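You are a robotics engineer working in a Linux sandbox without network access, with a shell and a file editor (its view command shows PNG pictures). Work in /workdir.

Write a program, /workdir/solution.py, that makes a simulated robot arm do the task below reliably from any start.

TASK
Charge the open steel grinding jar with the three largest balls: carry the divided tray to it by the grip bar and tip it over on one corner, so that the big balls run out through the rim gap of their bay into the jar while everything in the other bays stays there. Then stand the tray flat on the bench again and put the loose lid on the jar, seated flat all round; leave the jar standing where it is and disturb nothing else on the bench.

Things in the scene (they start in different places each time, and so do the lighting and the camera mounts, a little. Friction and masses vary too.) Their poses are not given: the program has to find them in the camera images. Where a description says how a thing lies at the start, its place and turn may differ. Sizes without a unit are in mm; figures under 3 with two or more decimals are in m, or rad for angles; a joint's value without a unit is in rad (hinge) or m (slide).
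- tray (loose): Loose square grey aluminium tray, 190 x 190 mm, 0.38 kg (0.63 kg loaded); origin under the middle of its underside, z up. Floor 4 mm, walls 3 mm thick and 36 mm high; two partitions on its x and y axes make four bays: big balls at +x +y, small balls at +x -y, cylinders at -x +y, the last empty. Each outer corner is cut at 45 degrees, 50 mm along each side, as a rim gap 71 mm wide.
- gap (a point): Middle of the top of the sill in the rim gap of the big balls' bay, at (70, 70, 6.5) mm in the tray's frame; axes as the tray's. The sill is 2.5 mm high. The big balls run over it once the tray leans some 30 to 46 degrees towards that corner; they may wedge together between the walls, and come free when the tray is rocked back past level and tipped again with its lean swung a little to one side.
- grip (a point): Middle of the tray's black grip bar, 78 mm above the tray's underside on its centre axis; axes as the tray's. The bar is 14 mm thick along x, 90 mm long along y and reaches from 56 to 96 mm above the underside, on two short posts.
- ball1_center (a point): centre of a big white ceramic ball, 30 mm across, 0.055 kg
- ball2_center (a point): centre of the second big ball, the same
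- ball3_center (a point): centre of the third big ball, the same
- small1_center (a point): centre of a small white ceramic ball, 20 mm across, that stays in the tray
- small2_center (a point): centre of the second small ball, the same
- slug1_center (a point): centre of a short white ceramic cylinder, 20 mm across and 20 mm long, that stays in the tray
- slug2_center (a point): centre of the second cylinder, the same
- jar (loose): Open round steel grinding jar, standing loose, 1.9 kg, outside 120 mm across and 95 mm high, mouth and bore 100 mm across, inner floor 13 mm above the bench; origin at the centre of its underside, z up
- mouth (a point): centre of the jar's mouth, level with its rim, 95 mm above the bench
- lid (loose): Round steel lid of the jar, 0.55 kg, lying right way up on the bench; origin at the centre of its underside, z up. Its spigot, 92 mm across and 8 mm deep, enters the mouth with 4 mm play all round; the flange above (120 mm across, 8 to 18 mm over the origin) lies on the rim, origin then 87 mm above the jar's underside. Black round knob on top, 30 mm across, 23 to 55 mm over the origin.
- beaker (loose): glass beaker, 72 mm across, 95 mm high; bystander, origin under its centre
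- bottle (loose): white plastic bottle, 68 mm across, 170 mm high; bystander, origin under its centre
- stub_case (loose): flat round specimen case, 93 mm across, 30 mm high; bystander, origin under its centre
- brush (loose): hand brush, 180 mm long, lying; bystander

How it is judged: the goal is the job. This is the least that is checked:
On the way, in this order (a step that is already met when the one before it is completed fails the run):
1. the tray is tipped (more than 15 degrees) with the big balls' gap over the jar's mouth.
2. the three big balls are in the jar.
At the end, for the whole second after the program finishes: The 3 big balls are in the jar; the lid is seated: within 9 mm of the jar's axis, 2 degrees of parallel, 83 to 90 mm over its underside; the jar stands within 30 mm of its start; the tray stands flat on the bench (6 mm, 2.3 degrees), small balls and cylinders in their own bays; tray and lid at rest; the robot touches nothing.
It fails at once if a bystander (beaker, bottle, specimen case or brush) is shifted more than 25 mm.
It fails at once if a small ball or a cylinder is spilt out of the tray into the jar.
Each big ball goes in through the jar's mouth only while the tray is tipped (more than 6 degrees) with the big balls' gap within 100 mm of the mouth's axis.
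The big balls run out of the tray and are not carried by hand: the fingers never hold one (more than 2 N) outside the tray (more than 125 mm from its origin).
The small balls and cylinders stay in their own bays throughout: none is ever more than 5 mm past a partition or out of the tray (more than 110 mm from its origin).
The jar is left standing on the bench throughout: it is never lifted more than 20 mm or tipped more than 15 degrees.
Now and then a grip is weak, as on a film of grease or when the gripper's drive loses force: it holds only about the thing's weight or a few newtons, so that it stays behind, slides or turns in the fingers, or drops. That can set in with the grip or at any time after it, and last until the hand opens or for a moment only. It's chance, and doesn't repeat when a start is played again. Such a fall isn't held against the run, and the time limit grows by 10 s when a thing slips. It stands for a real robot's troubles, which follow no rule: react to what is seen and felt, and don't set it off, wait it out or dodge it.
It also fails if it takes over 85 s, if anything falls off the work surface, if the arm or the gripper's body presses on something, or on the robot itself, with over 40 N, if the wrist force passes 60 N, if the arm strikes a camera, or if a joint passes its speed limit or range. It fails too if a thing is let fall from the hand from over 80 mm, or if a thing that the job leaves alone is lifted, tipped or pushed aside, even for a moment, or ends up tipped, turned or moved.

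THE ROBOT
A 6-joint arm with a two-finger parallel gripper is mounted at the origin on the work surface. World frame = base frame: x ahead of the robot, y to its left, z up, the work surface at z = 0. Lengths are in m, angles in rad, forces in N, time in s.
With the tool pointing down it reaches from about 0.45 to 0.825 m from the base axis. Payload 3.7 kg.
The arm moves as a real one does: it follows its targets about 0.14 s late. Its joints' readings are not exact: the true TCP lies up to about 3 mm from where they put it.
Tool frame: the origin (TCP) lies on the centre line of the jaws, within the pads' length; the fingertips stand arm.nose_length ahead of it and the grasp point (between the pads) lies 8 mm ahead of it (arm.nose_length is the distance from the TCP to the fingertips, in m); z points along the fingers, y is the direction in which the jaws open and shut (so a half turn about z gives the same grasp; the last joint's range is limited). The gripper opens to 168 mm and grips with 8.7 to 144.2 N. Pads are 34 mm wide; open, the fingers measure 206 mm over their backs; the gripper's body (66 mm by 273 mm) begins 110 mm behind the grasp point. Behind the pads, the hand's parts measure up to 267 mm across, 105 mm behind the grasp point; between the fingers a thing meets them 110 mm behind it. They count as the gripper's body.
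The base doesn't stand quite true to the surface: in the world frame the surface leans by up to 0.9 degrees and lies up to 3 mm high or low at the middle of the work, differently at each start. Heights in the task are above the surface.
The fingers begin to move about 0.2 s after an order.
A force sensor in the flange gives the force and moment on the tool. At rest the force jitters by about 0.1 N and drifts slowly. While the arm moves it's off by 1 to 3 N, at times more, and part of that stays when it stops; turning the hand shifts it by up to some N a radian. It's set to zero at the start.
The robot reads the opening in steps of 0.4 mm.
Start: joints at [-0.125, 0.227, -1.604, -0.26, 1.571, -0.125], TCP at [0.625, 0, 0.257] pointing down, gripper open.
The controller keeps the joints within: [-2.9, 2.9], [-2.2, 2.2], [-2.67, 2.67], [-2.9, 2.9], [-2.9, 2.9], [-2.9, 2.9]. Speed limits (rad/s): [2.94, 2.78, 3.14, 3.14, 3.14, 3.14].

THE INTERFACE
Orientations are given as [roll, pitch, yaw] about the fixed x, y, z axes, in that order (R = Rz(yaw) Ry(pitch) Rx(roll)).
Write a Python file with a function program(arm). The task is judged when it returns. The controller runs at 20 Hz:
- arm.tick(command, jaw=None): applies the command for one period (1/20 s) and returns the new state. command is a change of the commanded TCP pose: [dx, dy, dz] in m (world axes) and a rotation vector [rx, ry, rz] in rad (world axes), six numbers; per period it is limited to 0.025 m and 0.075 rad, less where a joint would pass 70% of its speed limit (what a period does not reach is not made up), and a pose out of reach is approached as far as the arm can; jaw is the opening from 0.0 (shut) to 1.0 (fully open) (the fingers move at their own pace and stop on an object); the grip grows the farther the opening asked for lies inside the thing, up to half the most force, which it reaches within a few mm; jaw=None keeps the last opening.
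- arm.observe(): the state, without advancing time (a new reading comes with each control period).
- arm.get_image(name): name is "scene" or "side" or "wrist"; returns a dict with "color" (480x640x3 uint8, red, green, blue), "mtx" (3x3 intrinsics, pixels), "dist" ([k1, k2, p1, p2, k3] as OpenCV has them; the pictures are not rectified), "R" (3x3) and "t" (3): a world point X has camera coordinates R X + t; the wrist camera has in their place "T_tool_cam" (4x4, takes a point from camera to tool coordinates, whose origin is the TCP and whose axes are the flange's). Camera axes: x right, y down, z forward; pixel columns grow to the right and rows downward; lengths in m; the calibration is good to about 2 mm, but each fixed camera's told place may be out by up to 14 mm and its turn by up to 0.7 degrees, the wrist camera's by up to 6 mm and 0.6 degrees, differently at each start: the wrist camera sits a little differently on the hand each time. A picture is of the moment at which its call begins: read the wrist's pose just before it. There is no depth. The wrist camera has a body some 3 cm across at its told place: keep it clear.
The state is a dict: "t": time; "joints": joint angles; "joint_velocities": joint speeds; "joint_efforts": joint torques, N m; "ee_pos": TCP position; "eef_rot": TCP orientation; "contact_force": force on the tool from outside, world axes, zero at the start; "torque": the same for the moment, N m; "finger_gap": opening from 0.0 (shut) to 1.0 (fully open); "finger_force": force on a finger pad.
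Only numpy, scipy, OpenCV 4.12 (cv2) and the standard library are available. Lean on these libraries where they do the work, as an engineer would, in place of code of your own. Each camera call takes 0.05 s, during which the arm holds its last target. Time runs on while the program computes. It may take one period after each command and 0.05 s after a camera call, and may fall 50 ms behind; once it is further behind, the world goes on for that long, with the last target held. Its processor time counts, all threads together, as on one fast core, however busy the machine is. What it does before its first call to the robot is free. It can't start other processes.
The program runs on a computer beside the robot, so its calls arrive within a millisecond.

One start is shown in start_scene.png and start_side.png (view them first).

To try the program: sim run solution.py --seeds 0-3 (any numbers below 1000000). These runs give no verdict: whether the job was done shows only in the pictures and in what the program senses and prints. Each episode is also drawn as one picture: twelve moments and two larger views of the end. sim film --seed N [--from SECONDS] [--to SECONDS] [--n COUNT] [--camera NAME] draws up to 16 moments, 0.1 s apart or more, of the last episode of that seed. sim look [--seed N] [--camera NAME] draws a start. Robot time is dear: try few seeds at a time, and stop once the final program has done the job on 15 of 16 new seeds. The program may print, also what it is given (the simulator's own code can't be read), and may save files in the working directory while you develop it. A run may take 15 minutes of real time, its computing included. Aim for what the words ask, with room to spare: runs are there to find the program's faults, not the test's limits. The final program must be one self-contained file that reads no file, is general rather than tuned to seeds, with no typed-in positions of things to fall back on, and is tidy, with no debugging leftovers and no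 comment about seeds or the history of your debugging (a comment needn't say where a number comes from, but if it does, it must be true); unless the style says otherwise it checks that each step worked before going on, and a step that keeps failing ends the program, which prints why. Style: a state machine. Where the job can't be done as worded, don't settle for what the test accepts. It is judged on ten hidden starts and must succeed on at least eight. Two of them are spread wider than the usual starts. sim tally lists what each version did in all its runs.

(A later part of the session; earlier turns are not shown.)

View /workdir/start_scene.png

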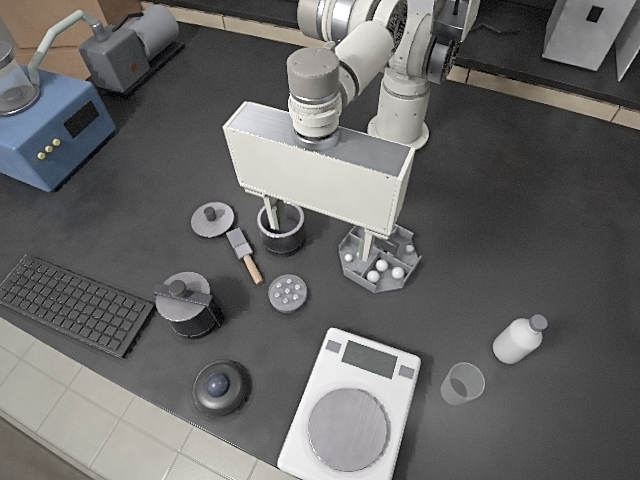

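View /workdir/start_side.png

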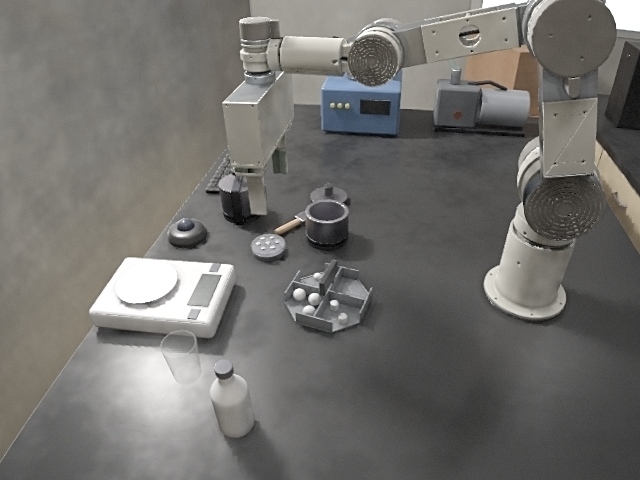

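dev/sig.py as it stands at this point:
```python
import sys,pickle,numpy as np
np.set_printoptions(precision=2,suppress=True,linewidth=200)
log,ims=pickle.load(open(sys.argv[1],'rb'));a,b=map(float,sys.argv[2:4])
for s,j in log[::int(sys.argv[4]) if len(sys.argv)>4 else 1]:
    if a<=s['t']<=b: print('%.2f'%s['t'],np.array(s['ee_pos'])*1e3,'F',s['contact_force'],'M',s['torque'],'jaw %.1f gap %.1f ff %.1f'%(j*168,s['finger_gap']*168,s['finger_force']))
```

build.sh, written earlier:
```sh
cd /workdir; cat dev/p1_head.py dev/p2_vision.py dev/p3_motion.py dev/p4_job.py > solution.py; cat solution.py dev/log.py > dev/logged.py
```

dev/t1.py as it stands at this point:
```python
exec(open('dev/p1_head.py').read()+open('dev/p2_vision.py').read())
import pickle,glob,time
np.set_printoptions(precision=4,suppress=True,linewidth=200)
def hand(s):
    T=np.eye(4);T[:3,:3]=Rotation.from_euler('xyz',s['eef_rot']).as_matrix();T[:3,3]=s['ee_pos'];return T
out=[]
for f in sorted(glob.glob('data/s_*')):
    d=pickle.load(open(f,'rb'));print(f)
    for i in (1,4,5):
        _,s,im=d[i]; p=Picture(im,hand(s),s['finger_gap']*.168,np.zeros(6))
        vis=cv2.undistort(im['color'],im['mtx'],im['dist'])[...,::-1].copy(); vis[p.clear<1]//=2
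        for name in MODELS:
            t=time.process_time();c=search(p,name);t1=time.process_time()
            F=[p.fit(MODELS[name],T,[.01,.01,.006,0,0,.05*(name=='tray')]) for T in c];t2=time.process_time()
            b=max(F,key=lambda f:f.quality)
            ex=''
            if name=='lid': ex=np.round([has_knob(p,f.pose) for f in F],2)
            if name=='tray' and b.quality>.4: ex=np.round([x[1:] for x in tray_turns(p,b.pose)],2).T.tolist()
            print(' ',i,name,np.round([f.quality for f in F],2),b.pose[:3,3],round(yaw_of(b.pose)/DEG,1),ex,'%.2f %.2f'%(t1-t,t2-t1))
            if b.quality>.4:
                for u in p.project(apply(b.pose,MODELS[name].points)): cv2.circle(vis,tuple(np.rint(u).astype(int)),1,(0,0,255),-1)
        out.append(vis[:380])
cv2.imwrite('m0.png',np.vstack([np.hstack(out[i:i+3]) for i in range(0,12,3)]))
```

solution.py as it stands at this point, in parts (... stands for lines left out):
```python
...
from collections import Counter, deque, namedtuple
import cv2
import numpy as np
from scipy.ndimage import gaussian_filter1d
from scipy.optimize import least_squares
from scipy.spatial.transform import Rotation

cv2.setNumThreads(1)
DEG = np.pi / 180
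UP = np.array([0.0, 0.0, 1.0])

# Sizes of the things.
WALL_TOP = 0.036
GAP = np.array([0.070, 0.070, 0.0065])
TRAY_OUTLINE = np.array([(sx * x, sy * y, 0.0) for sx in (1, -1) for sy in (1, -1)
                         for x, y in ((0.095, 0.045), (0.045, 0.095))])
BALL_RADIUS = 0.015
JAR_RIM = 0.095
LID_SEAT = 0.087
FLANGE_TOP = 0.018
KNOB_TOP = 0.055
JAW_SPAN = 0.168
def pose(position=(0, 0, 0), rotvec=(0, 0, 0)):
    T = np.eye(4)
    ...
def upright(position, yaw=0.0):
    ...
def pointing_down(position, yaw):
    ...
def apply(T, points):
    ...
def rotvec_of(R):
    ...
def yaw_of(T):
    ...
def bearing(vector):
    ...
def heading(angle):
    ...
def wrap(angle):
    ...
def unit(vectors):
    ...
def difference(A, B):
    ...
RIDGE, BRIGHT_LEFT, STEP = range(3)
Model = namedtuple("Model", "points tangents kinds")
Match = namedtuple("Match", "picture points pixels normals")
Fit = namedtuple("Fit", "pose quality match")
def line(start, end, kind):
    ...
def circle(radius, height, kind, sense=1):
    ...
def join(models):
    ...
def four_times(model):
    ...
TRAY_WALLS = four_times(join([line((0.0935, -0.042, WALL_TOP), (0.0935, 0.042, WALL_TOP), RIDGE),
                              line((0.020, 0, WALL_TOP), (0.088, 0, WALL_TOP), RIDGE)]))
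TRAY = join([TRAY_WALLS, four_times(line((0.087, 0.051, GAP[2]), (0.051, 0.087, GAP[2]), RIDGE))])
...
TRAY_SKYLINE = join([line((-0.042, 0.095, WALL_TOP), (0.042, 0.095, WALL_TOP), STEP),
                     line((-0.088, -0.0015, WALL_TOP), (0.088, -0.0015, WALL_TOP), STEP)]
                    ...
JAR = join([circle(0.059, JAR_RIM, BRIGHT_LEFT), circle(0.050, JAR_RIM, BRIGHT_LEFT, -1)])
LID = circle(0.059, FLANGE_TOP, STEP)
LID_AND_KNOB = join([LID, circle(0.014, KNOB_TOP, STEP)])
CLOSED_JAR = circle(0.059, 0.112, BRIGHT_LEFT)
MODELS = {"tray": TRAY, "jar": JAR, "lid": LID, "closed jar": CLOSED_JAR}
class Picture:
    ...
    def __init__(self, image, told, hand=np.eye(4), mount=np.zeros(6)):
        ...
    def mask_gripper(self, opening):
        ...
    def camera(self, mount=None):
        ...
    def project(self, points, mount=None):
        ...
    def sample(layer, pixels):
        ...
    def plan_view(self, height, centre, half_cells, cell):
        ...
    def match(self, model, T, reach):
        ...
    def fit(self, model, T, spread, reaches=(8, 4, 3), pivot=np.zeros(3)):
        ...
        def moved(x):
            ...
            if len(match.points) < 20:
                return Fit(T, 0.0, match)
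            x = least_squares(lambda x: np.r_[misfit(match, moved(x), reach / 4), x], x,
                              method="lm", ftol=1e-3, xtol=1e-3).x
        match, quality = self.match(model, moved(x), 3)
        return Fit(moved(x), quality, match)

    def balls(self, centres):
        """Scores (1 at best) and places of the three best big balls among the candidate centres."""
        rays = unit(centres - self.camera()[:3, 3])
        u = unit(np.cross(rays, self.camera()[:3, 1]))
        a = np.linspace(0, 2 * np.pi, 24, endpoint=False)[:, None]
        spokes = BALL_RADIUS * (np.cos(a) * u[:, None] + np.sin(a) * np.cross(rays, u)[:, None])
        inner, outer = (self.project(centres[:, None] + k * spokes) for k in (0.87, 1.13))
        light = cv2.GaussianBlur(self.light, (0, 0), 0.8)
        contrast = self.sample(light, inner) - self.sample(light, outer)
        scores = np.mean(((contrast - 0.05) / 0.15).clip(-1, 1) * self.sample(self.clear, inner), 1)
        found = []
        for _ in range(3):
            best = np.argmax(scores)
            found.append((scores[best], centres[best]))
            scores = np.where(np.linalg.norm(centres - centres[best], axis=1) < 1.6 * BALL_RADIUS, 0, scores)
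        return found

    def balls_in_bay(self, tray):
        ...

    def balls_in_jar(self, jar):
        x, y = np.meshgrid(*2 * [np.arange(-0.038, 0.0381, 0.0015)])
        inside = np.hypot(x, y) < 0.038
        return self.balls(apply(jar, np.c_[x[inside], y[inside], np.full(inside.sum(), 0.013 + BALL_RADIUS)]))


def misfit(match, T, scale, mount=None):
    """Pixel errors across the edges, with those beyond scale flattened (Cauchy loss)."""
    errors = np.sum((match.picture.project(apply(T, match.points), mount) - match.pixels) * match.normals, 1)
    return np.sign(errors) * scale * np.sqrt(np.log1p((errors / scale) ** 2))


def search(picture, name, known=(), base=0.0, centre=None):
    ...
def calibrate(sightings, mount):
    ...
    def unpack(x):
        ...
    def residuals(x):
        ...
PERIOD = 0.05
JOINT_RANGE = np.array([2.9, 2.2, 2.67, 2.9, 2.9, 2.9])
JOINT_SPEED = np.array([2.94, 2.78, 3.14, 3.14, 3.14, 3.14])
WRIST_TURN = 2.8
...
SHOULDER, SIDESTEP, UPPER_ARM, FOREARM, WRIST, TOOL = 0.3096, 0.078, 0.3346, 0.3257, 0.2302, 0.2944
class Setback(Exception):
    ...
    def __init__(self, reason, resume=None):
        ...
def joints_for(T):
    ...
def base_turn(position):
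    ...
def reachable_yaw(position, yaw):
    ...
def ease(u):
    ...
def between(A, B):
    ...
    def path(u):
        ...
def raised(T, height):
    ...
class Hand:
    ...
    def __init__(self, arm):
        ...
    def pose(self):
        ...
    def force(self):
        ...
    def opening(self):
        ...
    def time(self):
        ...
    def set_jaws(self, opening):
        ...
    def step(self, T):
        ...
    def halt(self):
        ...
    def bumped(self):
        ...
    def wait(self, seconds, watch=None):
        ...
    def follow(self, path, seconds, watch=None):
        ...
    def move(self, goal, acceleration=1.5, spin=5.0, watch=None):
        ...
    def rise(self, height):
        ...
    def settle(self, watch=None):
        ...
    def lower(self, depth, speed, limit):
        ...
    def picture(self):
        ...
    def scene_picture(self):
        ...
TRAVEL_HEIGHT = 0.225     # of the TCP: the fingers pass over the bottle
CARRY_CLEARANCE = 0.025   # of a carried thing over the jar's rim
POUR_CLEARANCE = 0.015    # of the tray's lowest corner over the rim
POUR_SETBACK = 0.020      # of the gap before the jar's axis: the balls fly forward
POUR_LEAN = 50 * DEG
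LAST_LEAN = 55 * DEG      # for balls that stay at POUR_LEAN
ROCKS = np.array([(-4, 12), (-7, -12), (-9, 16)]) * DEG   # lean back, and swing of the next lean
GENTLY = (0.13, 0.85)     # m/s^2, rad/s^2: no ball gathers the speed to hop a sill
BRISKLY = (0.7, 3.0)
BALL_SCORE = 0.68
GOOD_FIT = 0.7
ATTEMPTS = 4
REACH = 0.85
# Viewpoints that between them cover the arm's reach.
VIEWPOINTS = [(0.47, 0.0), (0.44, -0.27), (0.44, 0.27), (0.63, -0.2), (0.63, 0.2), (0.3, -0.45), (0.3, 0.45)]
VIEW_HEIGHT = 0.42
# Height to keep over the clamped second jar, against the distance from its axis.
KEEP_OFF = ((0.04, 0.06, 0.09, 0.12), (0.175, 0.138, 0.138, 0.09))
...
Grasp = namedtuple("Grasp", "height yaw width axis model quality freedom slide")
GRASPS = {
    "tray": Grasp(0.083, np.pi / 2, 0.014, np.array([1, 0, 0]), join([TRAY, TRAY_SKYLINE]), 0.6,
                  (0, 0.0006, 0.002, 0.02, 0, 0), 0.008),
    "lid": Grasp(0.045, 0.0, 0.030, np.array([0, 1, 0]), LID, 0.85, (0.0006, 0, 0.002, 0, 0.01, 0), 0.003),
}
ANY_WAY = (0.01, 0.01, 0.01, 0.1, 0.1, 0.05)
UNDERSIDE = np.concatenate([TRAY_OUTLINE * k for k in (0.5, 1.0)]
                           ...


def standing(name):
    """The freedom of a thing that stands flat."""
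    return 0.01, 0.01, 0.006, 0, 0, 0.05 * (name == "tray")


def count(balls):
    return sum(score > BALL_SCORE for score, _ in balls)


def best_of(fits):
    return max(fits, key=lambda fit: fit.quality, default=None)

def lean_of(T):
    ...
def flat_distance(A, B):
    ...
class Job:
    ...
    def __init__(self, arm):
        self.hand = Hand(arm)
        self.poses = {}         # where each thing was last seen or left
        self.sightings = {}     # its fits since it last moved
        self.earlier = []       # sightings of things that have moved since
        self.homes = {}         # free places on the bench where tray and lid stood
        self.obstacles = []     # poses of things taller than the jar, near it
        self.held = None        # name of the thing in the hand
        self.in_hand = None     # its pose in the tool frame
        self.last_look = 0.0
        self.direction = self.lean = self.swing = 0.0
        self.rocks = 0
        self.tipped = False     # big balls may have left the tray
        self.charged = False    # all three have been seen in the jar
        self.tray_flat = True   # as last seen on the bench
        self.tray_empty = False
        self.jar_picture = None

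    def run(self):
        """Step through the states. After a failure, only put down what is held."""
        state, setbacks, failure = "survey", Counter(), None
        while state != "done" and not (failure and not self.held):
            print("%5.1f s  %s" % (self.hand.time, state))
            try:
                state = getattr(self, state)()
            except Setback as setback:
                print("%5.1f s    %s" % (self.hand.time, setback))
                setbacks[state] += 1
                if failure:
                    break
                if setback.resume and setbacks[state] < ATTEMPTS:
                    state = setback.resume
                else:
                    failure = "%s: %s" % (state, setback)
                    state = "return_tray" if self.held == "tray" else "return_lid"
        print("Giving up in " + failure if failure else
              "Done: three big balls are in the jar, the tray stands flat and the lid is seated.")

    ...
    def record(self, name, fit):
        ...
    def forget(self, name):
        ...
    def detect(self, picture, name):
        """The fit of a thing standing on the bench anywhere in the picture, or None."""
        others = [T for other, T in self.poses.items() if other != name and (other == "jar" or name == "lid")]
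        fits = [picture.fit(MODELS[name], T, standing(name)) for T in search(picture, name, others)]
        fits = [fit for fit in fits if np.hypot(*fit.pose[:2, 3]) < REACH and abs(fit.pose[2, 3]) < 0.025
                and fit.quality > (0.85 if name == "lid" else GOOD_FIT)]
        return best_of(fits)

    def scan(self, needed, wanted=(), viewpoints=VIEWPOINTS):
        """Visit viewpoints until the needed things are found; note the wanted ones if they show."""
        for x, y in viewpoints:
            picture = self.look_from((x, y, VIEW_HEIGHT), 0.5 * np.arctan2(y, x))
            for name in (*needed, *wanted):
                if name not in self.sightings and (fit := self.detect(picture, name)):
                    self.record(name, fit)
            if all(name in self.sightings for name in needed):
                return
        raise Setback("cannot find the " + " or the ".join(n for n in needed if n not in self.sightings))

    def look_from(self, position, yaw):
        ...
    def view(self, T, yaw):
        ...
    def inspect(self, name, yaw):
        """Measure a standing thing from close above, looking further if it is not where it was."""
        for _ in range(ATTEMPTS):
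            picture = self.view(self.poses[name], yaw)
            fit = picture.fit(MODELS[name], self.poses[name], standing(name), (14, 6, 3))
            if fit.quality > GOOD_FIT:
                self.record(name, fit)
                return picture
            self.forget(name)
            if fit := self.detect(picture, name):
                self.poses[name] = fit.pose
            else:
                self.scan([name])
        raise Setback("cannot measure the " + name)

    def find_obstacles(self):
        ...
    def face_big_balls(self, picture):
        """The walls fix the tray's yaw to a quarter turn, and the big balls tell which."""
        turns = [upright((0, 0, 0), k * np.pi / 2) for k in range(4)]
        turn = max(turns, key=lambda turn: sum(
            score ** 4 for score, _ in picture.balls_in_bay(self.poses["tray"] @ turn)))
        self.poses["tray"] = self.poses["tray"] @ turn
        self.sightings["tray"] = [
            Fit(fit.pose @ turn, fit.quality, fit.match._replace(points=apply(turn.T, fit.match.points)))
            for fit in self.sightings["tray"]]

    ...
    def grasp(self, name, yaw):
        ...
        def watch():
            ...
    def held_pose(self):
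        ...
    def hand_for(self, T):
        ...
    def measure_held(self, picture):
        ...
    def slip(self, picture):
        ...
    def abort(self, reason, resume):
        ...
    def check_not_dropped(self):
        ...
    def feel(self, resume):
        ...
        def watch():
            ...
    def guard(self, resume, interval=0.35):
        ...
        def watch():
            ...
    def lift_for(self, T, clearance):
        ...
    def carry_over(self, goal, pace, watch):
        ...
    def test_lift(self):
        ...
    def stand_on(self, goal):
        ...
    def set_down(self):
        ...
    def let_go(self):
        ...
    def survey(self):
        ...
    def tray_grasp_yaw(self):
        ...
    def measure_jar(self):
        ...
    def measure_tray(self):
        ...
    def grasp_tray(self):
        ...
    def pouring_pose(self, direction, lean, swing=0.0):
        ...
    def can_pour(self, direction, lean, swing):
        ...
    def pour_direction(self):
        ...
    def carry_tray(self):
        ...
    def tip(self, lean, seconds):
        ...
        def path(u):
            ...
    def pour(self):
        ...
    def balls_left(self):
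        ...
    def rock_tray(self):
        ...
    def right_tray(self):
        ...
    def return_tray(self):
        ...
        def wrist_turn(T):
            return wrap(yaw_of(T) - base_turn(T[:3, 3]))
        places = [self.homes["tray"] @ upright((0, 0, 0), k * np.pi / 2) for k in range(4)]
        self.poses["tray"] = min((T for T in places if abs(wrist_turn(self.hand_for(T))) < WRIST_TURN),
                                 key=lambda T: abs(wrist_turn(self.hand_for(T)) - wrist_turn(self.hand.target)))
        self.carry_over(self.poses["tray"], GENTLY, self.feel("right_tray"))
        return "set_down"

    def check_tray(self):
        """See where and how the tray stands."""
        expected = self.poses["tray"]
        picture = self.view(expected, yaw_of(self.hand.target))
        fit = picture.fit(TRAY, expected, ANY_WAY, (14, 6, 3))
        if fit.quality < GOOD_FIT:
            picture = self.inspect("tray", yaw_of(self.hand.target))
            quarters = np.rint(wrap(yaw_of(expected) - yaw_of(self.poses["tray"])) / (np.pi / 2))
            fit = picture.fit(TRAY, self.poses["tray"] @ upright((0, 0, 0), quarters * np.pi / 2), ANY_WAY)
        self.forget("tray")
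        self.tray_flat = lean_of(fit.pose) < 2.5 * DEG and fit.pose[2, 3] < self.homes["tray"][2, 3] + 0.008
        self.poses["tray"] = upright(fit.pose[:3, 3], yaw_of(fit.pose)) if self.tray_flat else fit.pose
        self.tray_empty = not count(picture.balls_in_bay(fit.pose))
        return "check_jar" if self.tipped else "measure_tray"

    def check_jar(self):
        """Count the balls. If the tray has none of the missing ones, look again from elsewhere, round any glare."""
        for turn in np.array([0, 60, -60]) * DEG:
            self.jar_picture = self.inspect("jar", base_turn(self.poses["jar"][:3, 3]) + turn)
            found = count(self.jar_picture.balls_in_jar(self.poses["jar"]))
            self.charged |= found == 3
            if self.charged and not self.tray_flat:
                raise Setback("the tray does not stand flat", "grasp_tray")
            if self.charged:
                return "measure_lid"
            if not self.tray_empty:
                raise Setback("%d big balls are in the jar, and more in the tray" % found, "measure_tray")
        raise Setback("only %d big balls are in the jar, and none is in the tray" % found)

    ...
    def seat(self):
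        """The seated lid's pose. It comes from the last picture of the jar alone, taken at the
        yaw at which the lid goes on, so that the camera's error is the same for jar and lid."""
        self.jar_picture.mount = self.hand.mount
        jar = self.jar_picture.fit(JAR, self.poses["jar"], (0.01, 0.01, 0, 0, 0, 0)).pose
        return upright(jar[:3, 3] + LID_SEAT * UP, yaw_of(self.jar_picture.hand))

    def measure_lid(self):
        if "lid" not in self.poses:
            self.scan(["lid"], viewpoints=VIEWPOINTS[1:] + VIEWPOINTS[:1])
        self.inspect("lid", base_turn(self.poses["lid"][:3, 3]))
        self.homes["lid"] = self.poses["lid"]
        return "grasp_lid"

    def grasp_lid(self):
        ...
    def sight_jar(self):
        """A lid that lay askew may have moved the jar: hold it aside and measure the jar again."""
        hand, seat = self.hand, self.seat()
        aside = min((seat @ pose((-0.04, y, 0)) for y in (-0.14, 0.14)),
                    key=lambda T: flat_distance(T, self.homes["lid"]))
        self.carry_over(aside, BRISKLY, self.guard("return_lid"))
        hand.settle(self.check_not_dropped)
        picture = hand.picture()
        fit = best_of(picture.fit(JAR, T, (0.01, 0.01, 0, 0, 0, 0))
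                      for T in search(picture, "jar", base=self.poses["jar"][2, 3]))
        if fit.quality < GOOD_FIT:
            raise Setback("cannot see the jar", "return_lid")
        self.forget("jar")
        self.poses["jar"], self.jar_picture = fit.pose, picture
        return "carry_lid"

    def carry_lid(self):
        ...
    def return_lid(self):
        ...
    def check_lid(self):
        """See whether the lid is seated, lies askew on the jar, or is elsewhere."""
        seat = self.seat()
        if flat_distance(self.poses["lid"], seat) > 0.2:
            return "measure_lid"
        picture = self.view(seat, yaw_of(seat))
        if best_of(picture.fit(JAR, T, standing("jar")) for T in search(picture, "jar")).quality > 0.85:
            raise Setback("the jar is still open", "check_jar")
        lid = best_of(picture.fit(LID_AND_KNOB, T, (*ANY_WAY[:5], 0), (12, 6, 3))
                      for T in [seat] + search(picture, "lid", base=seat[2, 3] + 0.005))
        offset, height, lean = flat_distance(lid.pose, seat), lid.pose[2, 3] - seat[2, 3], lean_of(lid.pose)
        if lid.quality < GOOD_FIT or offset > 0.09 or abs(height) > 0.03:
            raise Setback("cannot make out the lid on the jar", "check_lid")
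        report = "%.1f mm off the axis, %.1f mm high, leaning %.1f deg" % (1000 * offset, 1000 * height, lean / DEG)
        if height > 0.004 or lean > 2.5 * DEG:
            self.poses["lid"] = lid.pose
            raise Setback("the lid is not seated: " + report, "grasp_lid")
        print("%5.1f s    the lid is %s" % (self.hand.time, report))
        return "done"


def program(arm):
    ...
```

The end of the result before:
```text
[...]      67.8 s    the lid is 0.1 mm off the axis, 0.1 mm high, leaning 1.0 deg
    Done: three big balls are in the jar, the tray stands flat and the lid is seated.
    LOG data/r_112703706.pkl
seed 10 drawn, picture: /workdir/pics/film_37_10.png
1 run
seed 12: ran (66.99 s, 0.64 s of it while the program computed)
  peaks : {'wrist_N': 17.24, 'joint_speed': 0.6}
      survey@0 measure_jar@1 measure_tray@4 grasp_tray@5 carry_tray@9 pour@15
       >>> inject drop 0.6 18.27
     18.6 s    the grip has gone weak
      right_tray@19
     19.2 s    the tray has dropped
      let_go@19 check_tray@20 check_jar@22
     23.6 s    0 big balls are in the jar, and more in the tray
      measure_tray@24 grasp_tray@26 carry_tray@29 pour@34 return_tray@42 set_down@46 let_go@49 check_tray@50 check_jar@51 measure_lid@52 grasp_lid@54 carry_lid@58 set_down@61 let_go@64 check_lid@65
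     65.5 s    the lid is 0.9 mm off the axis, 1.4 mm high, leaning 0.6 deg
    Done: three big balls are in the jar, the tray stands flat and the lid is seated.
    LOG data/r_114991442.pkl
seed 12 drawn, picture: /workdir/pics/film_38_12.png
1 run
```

```bash
cd /workdir; python3 dev/show.py data/r_114991442.pkl 17.8 30 >/dev/null; sim film --seed 12 --from 18.2 --to 20.4 --n 12 --camera side;  sim film --seed 10 --from 13.2 --to 15.4 --n 8 --camera side; python3 dev/sig.py data/r_114991442.pkl 18.2 19.6 2
```

View /workdir/m0.png

View /workdir/pics/film_37_10.png

```text
picture: /workdir/pics/part_0_12.png
picture: /workdir/pics/part_1_10.png
18.27 [641.23  94.98 217.6 ] F [ 0.46  3.15 -6.25] M [-1.01 -0.02  0.08] jaw 2.0 gap 13.6 ff 71.9
18.38 [640.68  93.12 219.17] F [ 0.14  2.57 -6.68] M [-1.1   0.03  0.06] jaw 14.6 gap 13.6 ff 71.9
18.52 [641.26  87.17 223.16] F [-0.95  0.45 -0.17] M [-1.18  0.08  0.08] jaw 14.6 gap 14.4 ff 0.3
18.75 [642.23  86.41 225.39] F [-0.67  2.8   0.84] M [-0.84  0.    0.06] jaw 14.6 gap 14.7 ff 0.0
18.85 [642.02  88.3  225.33] F [0.27 2.14 0.77] M [-0.84 -0.03  0.04] jaw 14.6 gap 14.7 ff 0.0
18.95 [641.59  88.12 224.58] F [0.33 1.13 0.38] M [-0.96  0.02  0.07] jaw 2.0 gap 14.7 ff 0.0
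19.05 [642.1   89.09 224.59] F [-0.51  0.54  0.31] M [-0.95 -0.01  0.06] jaw 2.0 gap 14.7 ff 0.0
19.15 [642.99  92.85 225.34] F [-0.84  1.22  0.16] M [-0.8  -0.02  0.06] jaw 2.0 gap 11.1 ff 0.0
19.25 [643.68  98.62 226.14] F [0.13 1.68 0.3 ] M [-0.63 -0.04  0.03] jaw 2.0 gap 3.2 ff 0.0
19.35 [643.66 104.23 226.17] F [0.46 5.78 0.49] M [-0.14 -0.06  0.06] jaw 54.0 gap 2.2 ff 0.0
19.45 [643.4   96.56 225.69] F [-0.12  0.82  0.77] M [-0.88 -0.    0.09] jaw 54.0 gap 2.2 ff 0.0
19.55 [644.11  93.44 226.74] F [-0.75  0.78  0.48] M [-0.76 -0.07  0.07] jaw 54.0 gap 11.5 ff 0.0
```

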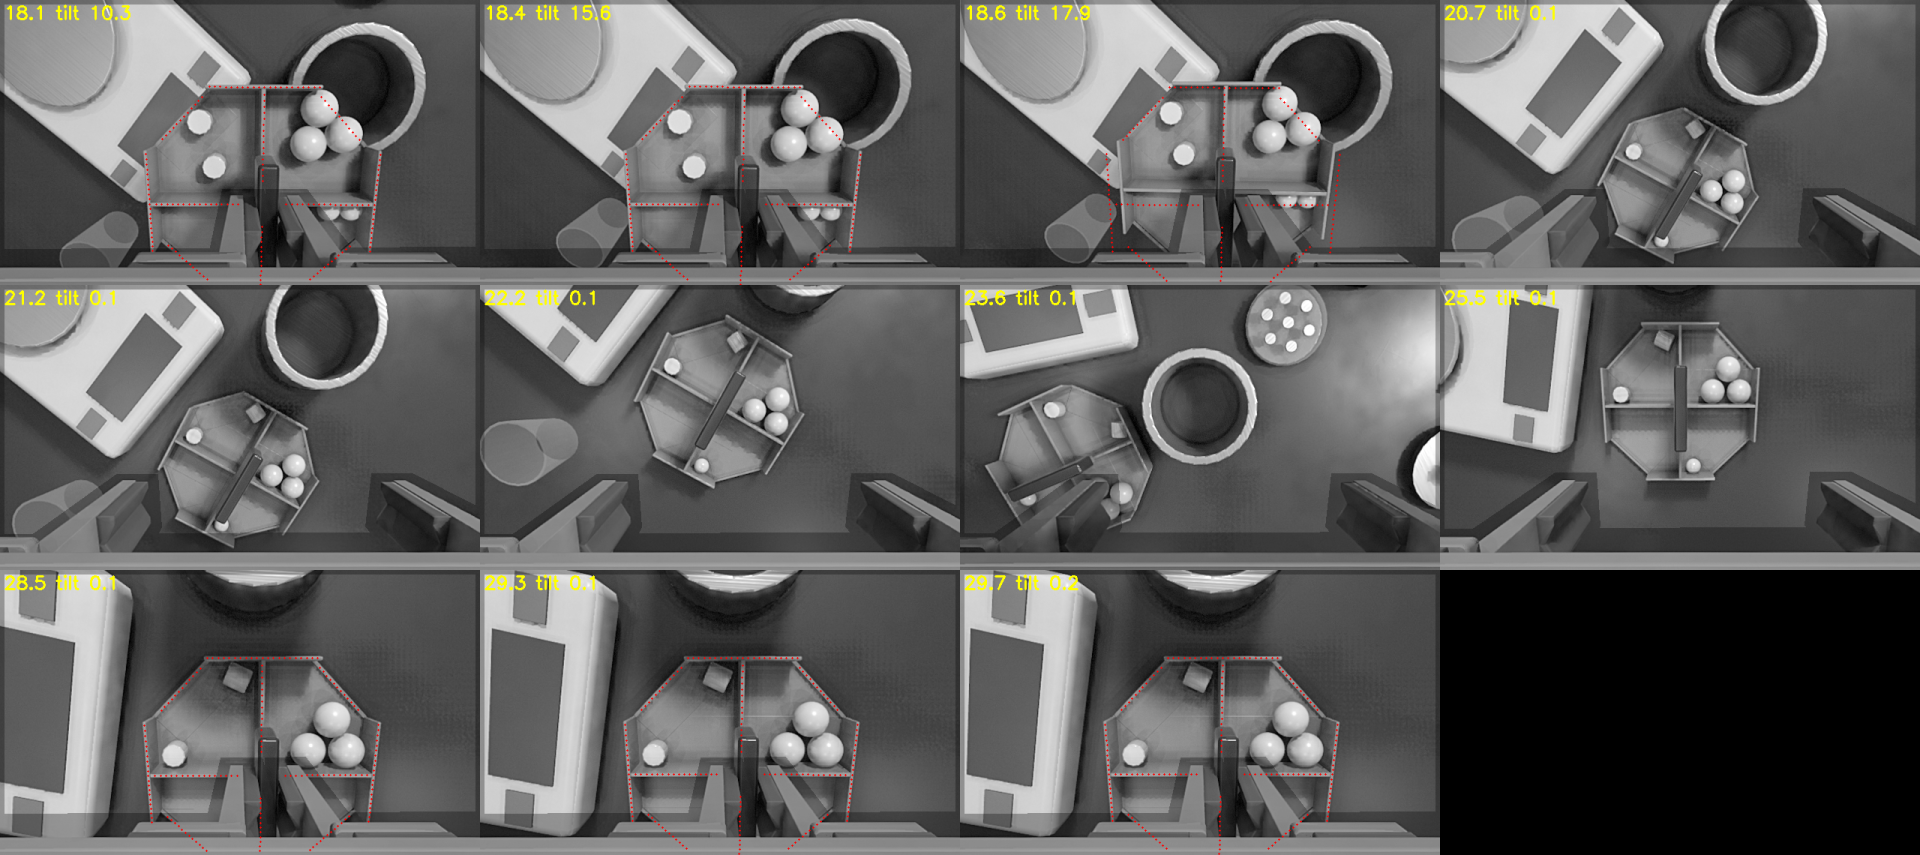

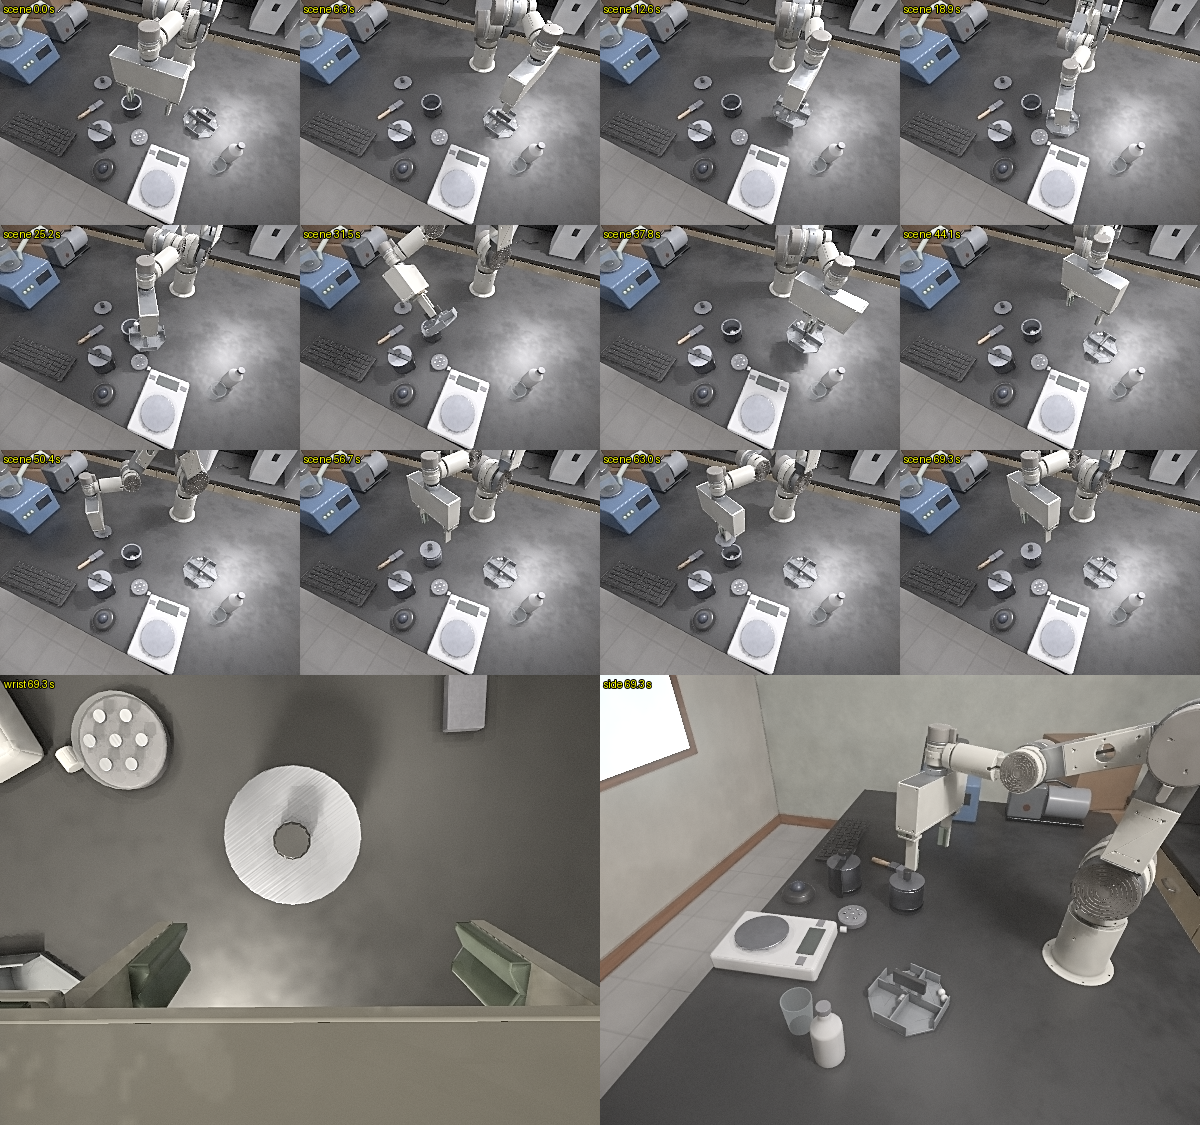

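```bash
cd /workdir; python3 - <<'E'
s=open('dev/p2_vision.py').read()
a=s.index("    def balls(self");b=s.index("def misfit")
s=s[:a]+'''    def balls(self, centres, radius=BALL_RADIUS, number=3):
        """Scores (1 at best) of the likeliest white balls, well apart, among the candidate centres."""
        rays = unit(centres - self.camera()[:3, 3])
        u = unit(np.cross(rays, self.camera()[:3, 1]))
        a = np.linspace(0, 2 * np.pi, 24, endpoint=False)[:, None]
        spokes = np.cos(a) * u[:, None] + np.sin(a) * np.cross(rays, u)[:, None]
        inner, outer = (self.project(centres[:, None] + (radius + step) * spokes) for step in (-0.002, 0.002))
        light = cv2.GaussianBlur(self.light, (0, 0), 0.8)
        contrast = self.sample(light, inner) - self.sample(light, outer)
        scores = np.mean(((contrast - 0.05) / 0.15).clip(-1, 1) * self.sample(self.clear, inner), 1)
        found = []
        for _ in range(number):
            best = np.argmax(scores)
            found.append(scores[best])
            scores = np.where(np.linalg.norm(centres - centres[best], axis=1) < 1.6 * radius, 0, scores)
        return np.array(found)

    def balls_in_bay(self, tray, bay=(1, 1), radius=BALL_RADIUS, number=3):
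        """bay: the signs of its x and y in the tray."""
        x, y = np.meshgrid(*2 * [np.arange(radius, 0.098 - radius, 0.002)])
        inside = x + y < 0.142
        centres = np.c_[bay[0] * x[inside], bay[1] * y[inside], np.full(inside.sum(), TRAY_FLOOR + radius)]
        return self.balls(apply(tray, centres), radius, number)

    def balls_in_jar(self, jar):
        x, y = np.meshgrid(*2 * [np.arange(-0.038, 0.0381, 0.0015)])
        inside = np.hypot(x, y) < 0.038
        return self.balls(apply(jar, np.c_[x[inside], y[inside], np.full(inside.sum(), JAR_FLOOR + BALL_RADIUS)]))


'''+s[b:]
open('dev/p2_vision.py','w').write(s)
s=open('dev/p1_head.py').read()
s=s.replace("WALL_TOP =","TRAY_FLOOR = 0.004\nWALL_TOP =").replace("JAR_RIM =","SMALL_RADIUS = 0.010\nJAR_FLOOR = 0.013\nJAR_RIM =")
open('dev/p1_head.py','w').write(s)

s=open('dev/p4_job.py').read()
s=s.replace('''def count(balls):
    return sum(score > BALL_SCORE for score, _ in balls)''','''def count(scores):
    return int(np.sum(scores > BALL_SCORE))''')
s=s.replace('''sum(
            score ** 4 for score, _ in picture.balls_in_bay(self.poses["tray"] @ turn)))''','''np.sum(picture.balls_in_bay(self.poses["tray"] @ turn) ** 3))''')
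s=s.replace('''    def scan(self, needed, wanted=(), viewpoints=VIEWPOINTS):
        """Visit viewpoints until the needed things are found; note the wanted ones if they show."""
        for x, y in viewpoints:''','''    def scan(self, needed, wanted=(), near=None):
        """Visit viewpoints, the nearest first, until the needed things are found. Note the wanted ones too."""
        for x, y in sorted(VIEWPOINTS, key=lambda point: 0 if near is None else np.linalg.norm(near[:2] - point)):''')
s=s.replace("self.scan([name])","self.scan([name], near=self.poses[name][:3, 3])")
s=s.replace('''            self.scan(["lid"], viewpoints=VIEWPOINTS[1:] + VIEWPOINTS[:1])''','''            self.scan(["lid"], near=2 * self.poses["jar"][:3, 3] - self.poses["tray"][:3, 3])''')
s=s.replace('''    def measure_lid(self):
''','''    def measure_lid(self):
        """A lid not seen so far is sought first on the side of the jar away from the tray."""
''')
s=s.replace('state = "return_tray" if self.held','state = "right_tray" if self.held')
a=s.index("    def check_tray");b=s.index("        self.tray_flat = lean_of")
s=s[:a]+'''    def check_tray(self):
        """See where and how the tray stands. After a fall it may be further off, or lean on something."""
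        left = self.poses["tray"]
        for _ in range(ATTEMPTS):
            expected = self.poses["tray"]
            picture = self.view(expected, yaw_of(self.hand.target))
            fit = picture.fit(TRAY, expected, ANY_WAY, (14, 6, 3))
            if fit.quality < GOOD_FIT:
                fit = best_of(picture.fit(TRAY, T, ANY_WAY, (16, 12, 8, 5, 3))
                              for T in search(picture, "tray", [self.poses["jar"]], base=0.01))
            self.forget("tray")
            if fit.quality > GOOD_FIT and flat_distance(fit.pose, expected) < 0.03:
                break
            if fit.quality > 0.5:
                self.poses["tray"] = fit.pose
            else:
                self.scan(["tray"], near=left[:3, 3])
        else:
            raise Setback("cannot measure the tray")
        quarters = np.rint(wrap(yaw_of(left) - yaw_of(fit.pose)) / (np.pi / 2))
        tray = fit.pose @ upright((0, 0, 0), quarters * np.pi / 2)
'''+s[b:]
a=s.index("        self.tray_flat = lean_of");b=s.index('        return "check_jar" if self.tipped')
s=s[:a]+'''        self.tray_flat = lean_of(tray) < 2.5 * DEG and tray[2, 3] < self.homes["tray"][2, 3] + 0.008
        self.poses["tray"] = upright(tray[:3, 3], yaw_of(tray)) if self.tray_flat else tray
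        self.tray_empty = not count(picture.balls_in_bay(tray))
        self.small_pieces = sum(np.sum(picture.balls_in_bay(tray, bay, SMALL_RADIUS, 2) > SMALL_SCORE)
                                for bay in ((1, -1), (-1, 1)))
'''+s[b:]
s=s.replace("BALL_SCORE = 0.68\n","BALL_SCORE = 0.68\nSMALL_SCORE = 0.55        # the grip bar may hide part of a small piece\n")
s=s.replace("        self.tray_empty = False\n","        self.tray_empty = False\n        self.small_pieces = 0   # small balls and cylinders last counted in their bays\n")
s=s.replace('''        print("Giving up in " + failure if failure else
              "Done: three big balls are in the jar, the tray stands flat and the lid is seated.")''','''        if failure:
            print("Giving up in " + failure)
        else:
            print("Three big balls are in the jar, the lid is seated and the tray stands flat; "
                  "%d of the 4 small pieces were seen in their bays." % self.small_pieces)''')
s=s.replace('''        for turn in np.array([0, 60, -60]) * DEG:''','''        self.forget("jar")
        for turn in np.array([0, 60, -60]) * DEG:''')
s=s.replace('''            raise Setback("the jar is still open", "check_jar")''','''            if flat_distance(self.poses["lid"], seat) < 0.11:
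                del self.poses["lid"]
            raise Setback("the jar is still open", "check_jar")''')
open('dev/p4_job.py','w').write(s)
E
sh dev/build.sh; cat > dev/t7.py <<'E'
exec(open('solution.py').read())
import pickle,glob
np.set_printoptions(precision=2,suppress=True,linewidth=200)
def hand(s): return pose(s['ee_pos'],Rotation.from_euler('xyz',s['eef_rot']).as_rotvec())
for f in sorted(glob.glob('data/r_*')):
    log,ims=pickle.load(open(f,'rb'));ims=[x for x in ims if 'T_tool_cam' in x[1]]
    for x in ims: x[1]['color']=np.dstack([x[1]['color']]*3)
    k=[i for i,x in enumerate(ims) if x[3]=='tray'][-1];x=ims[k+1];p=Picture(x[1],x[1]['T_tool_cam'],hand(x[0]),x[2])
    g=p.fit(TRAY,x[5]['tray'],ANY_WAY,(14,6,3));T=g.pose
    print(f,'q %.2f lean %.1f z %.1f'%(g.quality,lean_of(T)/DEG,1e3*(T[2,3]-x[5]['tray'][2,3])),*[p.balls_in_bay(T,b,SMALL_RADIUS,3) for b in ((1,-1),(-1,1),(-1,-1))],p.balls_in_bay(T))
j=Job.__new__(Job);j.held='tray';j.in_hand=np.linalg.inv(pointing_down(.083*UP,np.pi/2))
class H: pass
j.hand=H();j.hand.target=j.hand_for(upright((.5,.25,0)))
for jx in (.38,.42,.5,.6,.65,.7,.74,.78):
    o=[]
    for jy in (-.35,-.25,-.15,-.05,.05,.15):
        j.poses={'jar':upright((jx,jy,0))};j.obstacles=[upright((.78,-.22,0))]
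        if np.hypot(jx-.78,jy+.22)<.135: o.append('     --      ');continue
        try: d=j.pour_direction();o.append('%4d %3d %3d %d'%(d/DEG,*[1e3*apply(j.pouring_pose(d,l*DEG),GAP)[2] for l in (0,33)],j.can_pour(d,LAST_LEAN,0)))
        except Setback: o.append('     none    ')
    print(jx,' | '.join(o))
E
python3 dev/t7.py
```

```text
data/r_101051704.pkl q 0.93 lean 0.7 z 0.2 [0.79 0.69 0.25] [0.96 0.69 0.45] [0.37 0.2  0.19] [0.27 0.23 0.08]
data/r_103549171.pkl q 0.88 lean 0.6 z 0.7 [0.92 0.61 0.36] [0.88 0.68 0.47] [0.47 0.32 0.18] [0.28 0.18 0.08]
data/r_106160936.pkl q 0.91 lean 1.2 z 0.0 [0.79 0.75 0.25] [0.8  0.48 0.29] [0.41 0.26 0.18] [0.35 0.3  0.09]
data/r_109871347.pkl q 0.93 lean 0.6 z 0.8 [0.93 0.4  0.29] [0.93 0.59 0.37] [0.43 0.37 0.15] [0.37 0.26 0.12]
data/r_112703706.pkl q 0.89 lean 0.5 z 0.1 [1.   0.91 0.39] [0.37 0.36 0.27] [0.34 0.28 0.23] [0.21 0.17 0.14]
data/r_114991442.pkl q 0.91 lean 1.1 z 0.2 [1.   0.38 0.37] [0.9  0.51 0.31] [0.21 0.13 0.13] [0.27 0.26 0.09]
data/r_116258526.pkl q 0.91 lean 0.3 z 0.2 [0.92 0.87 0.36] [0.94 0.89 0.31] [0.2  0.19 0.18] [0.3  0.1  0.08]
data/r_116600208.pkl q 0.92 lean 1.0 z -0.0 [0.96 0.47 0.29] [0.98 0.9  0.39] [0.28 0.22 0.11] [0.24 0.1  0.05]
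0.38 -132 116 115 1 | -123 116 115 1 | -111 116 115 1 |  -97 116 115 1 |  -82 116 115 1 |  -68 116 115 1
0.42 -129 116 115 1 | -120 116 115 1 | -109 116 115 1 |  -96 116 115 1 |  -83 116 115 1 |  -70 116 115 1
0.5 -124 116 115 1 | -116 116 115 1 | -106 116 115 1 |  -95 116 115 1 |  -84 116 115 1 |  -73 116 115 1
0.6   59 116 115 1 | -107 144 115 1 | -104 116 115 1 |  -94 116 115 1 |  -85 116 115 1 |  -75 116 115 1
0.65   61 116 115 1 |      --       | -102 116 115 1 |  -94 116 115 1 |  -85 116 115 1 |  -77 116 115 1
0.7      none     |      --       |      --       |  -99 116 115 1 |  -90 116 115 1 |  -87 116 115 1
0.74      none     |      --       |      --       | -108 116 115 1 | -101 116 115 1 |  -93 116 115 1
0.78      --       |      --       |      --       |      none     |      none     |      none
```

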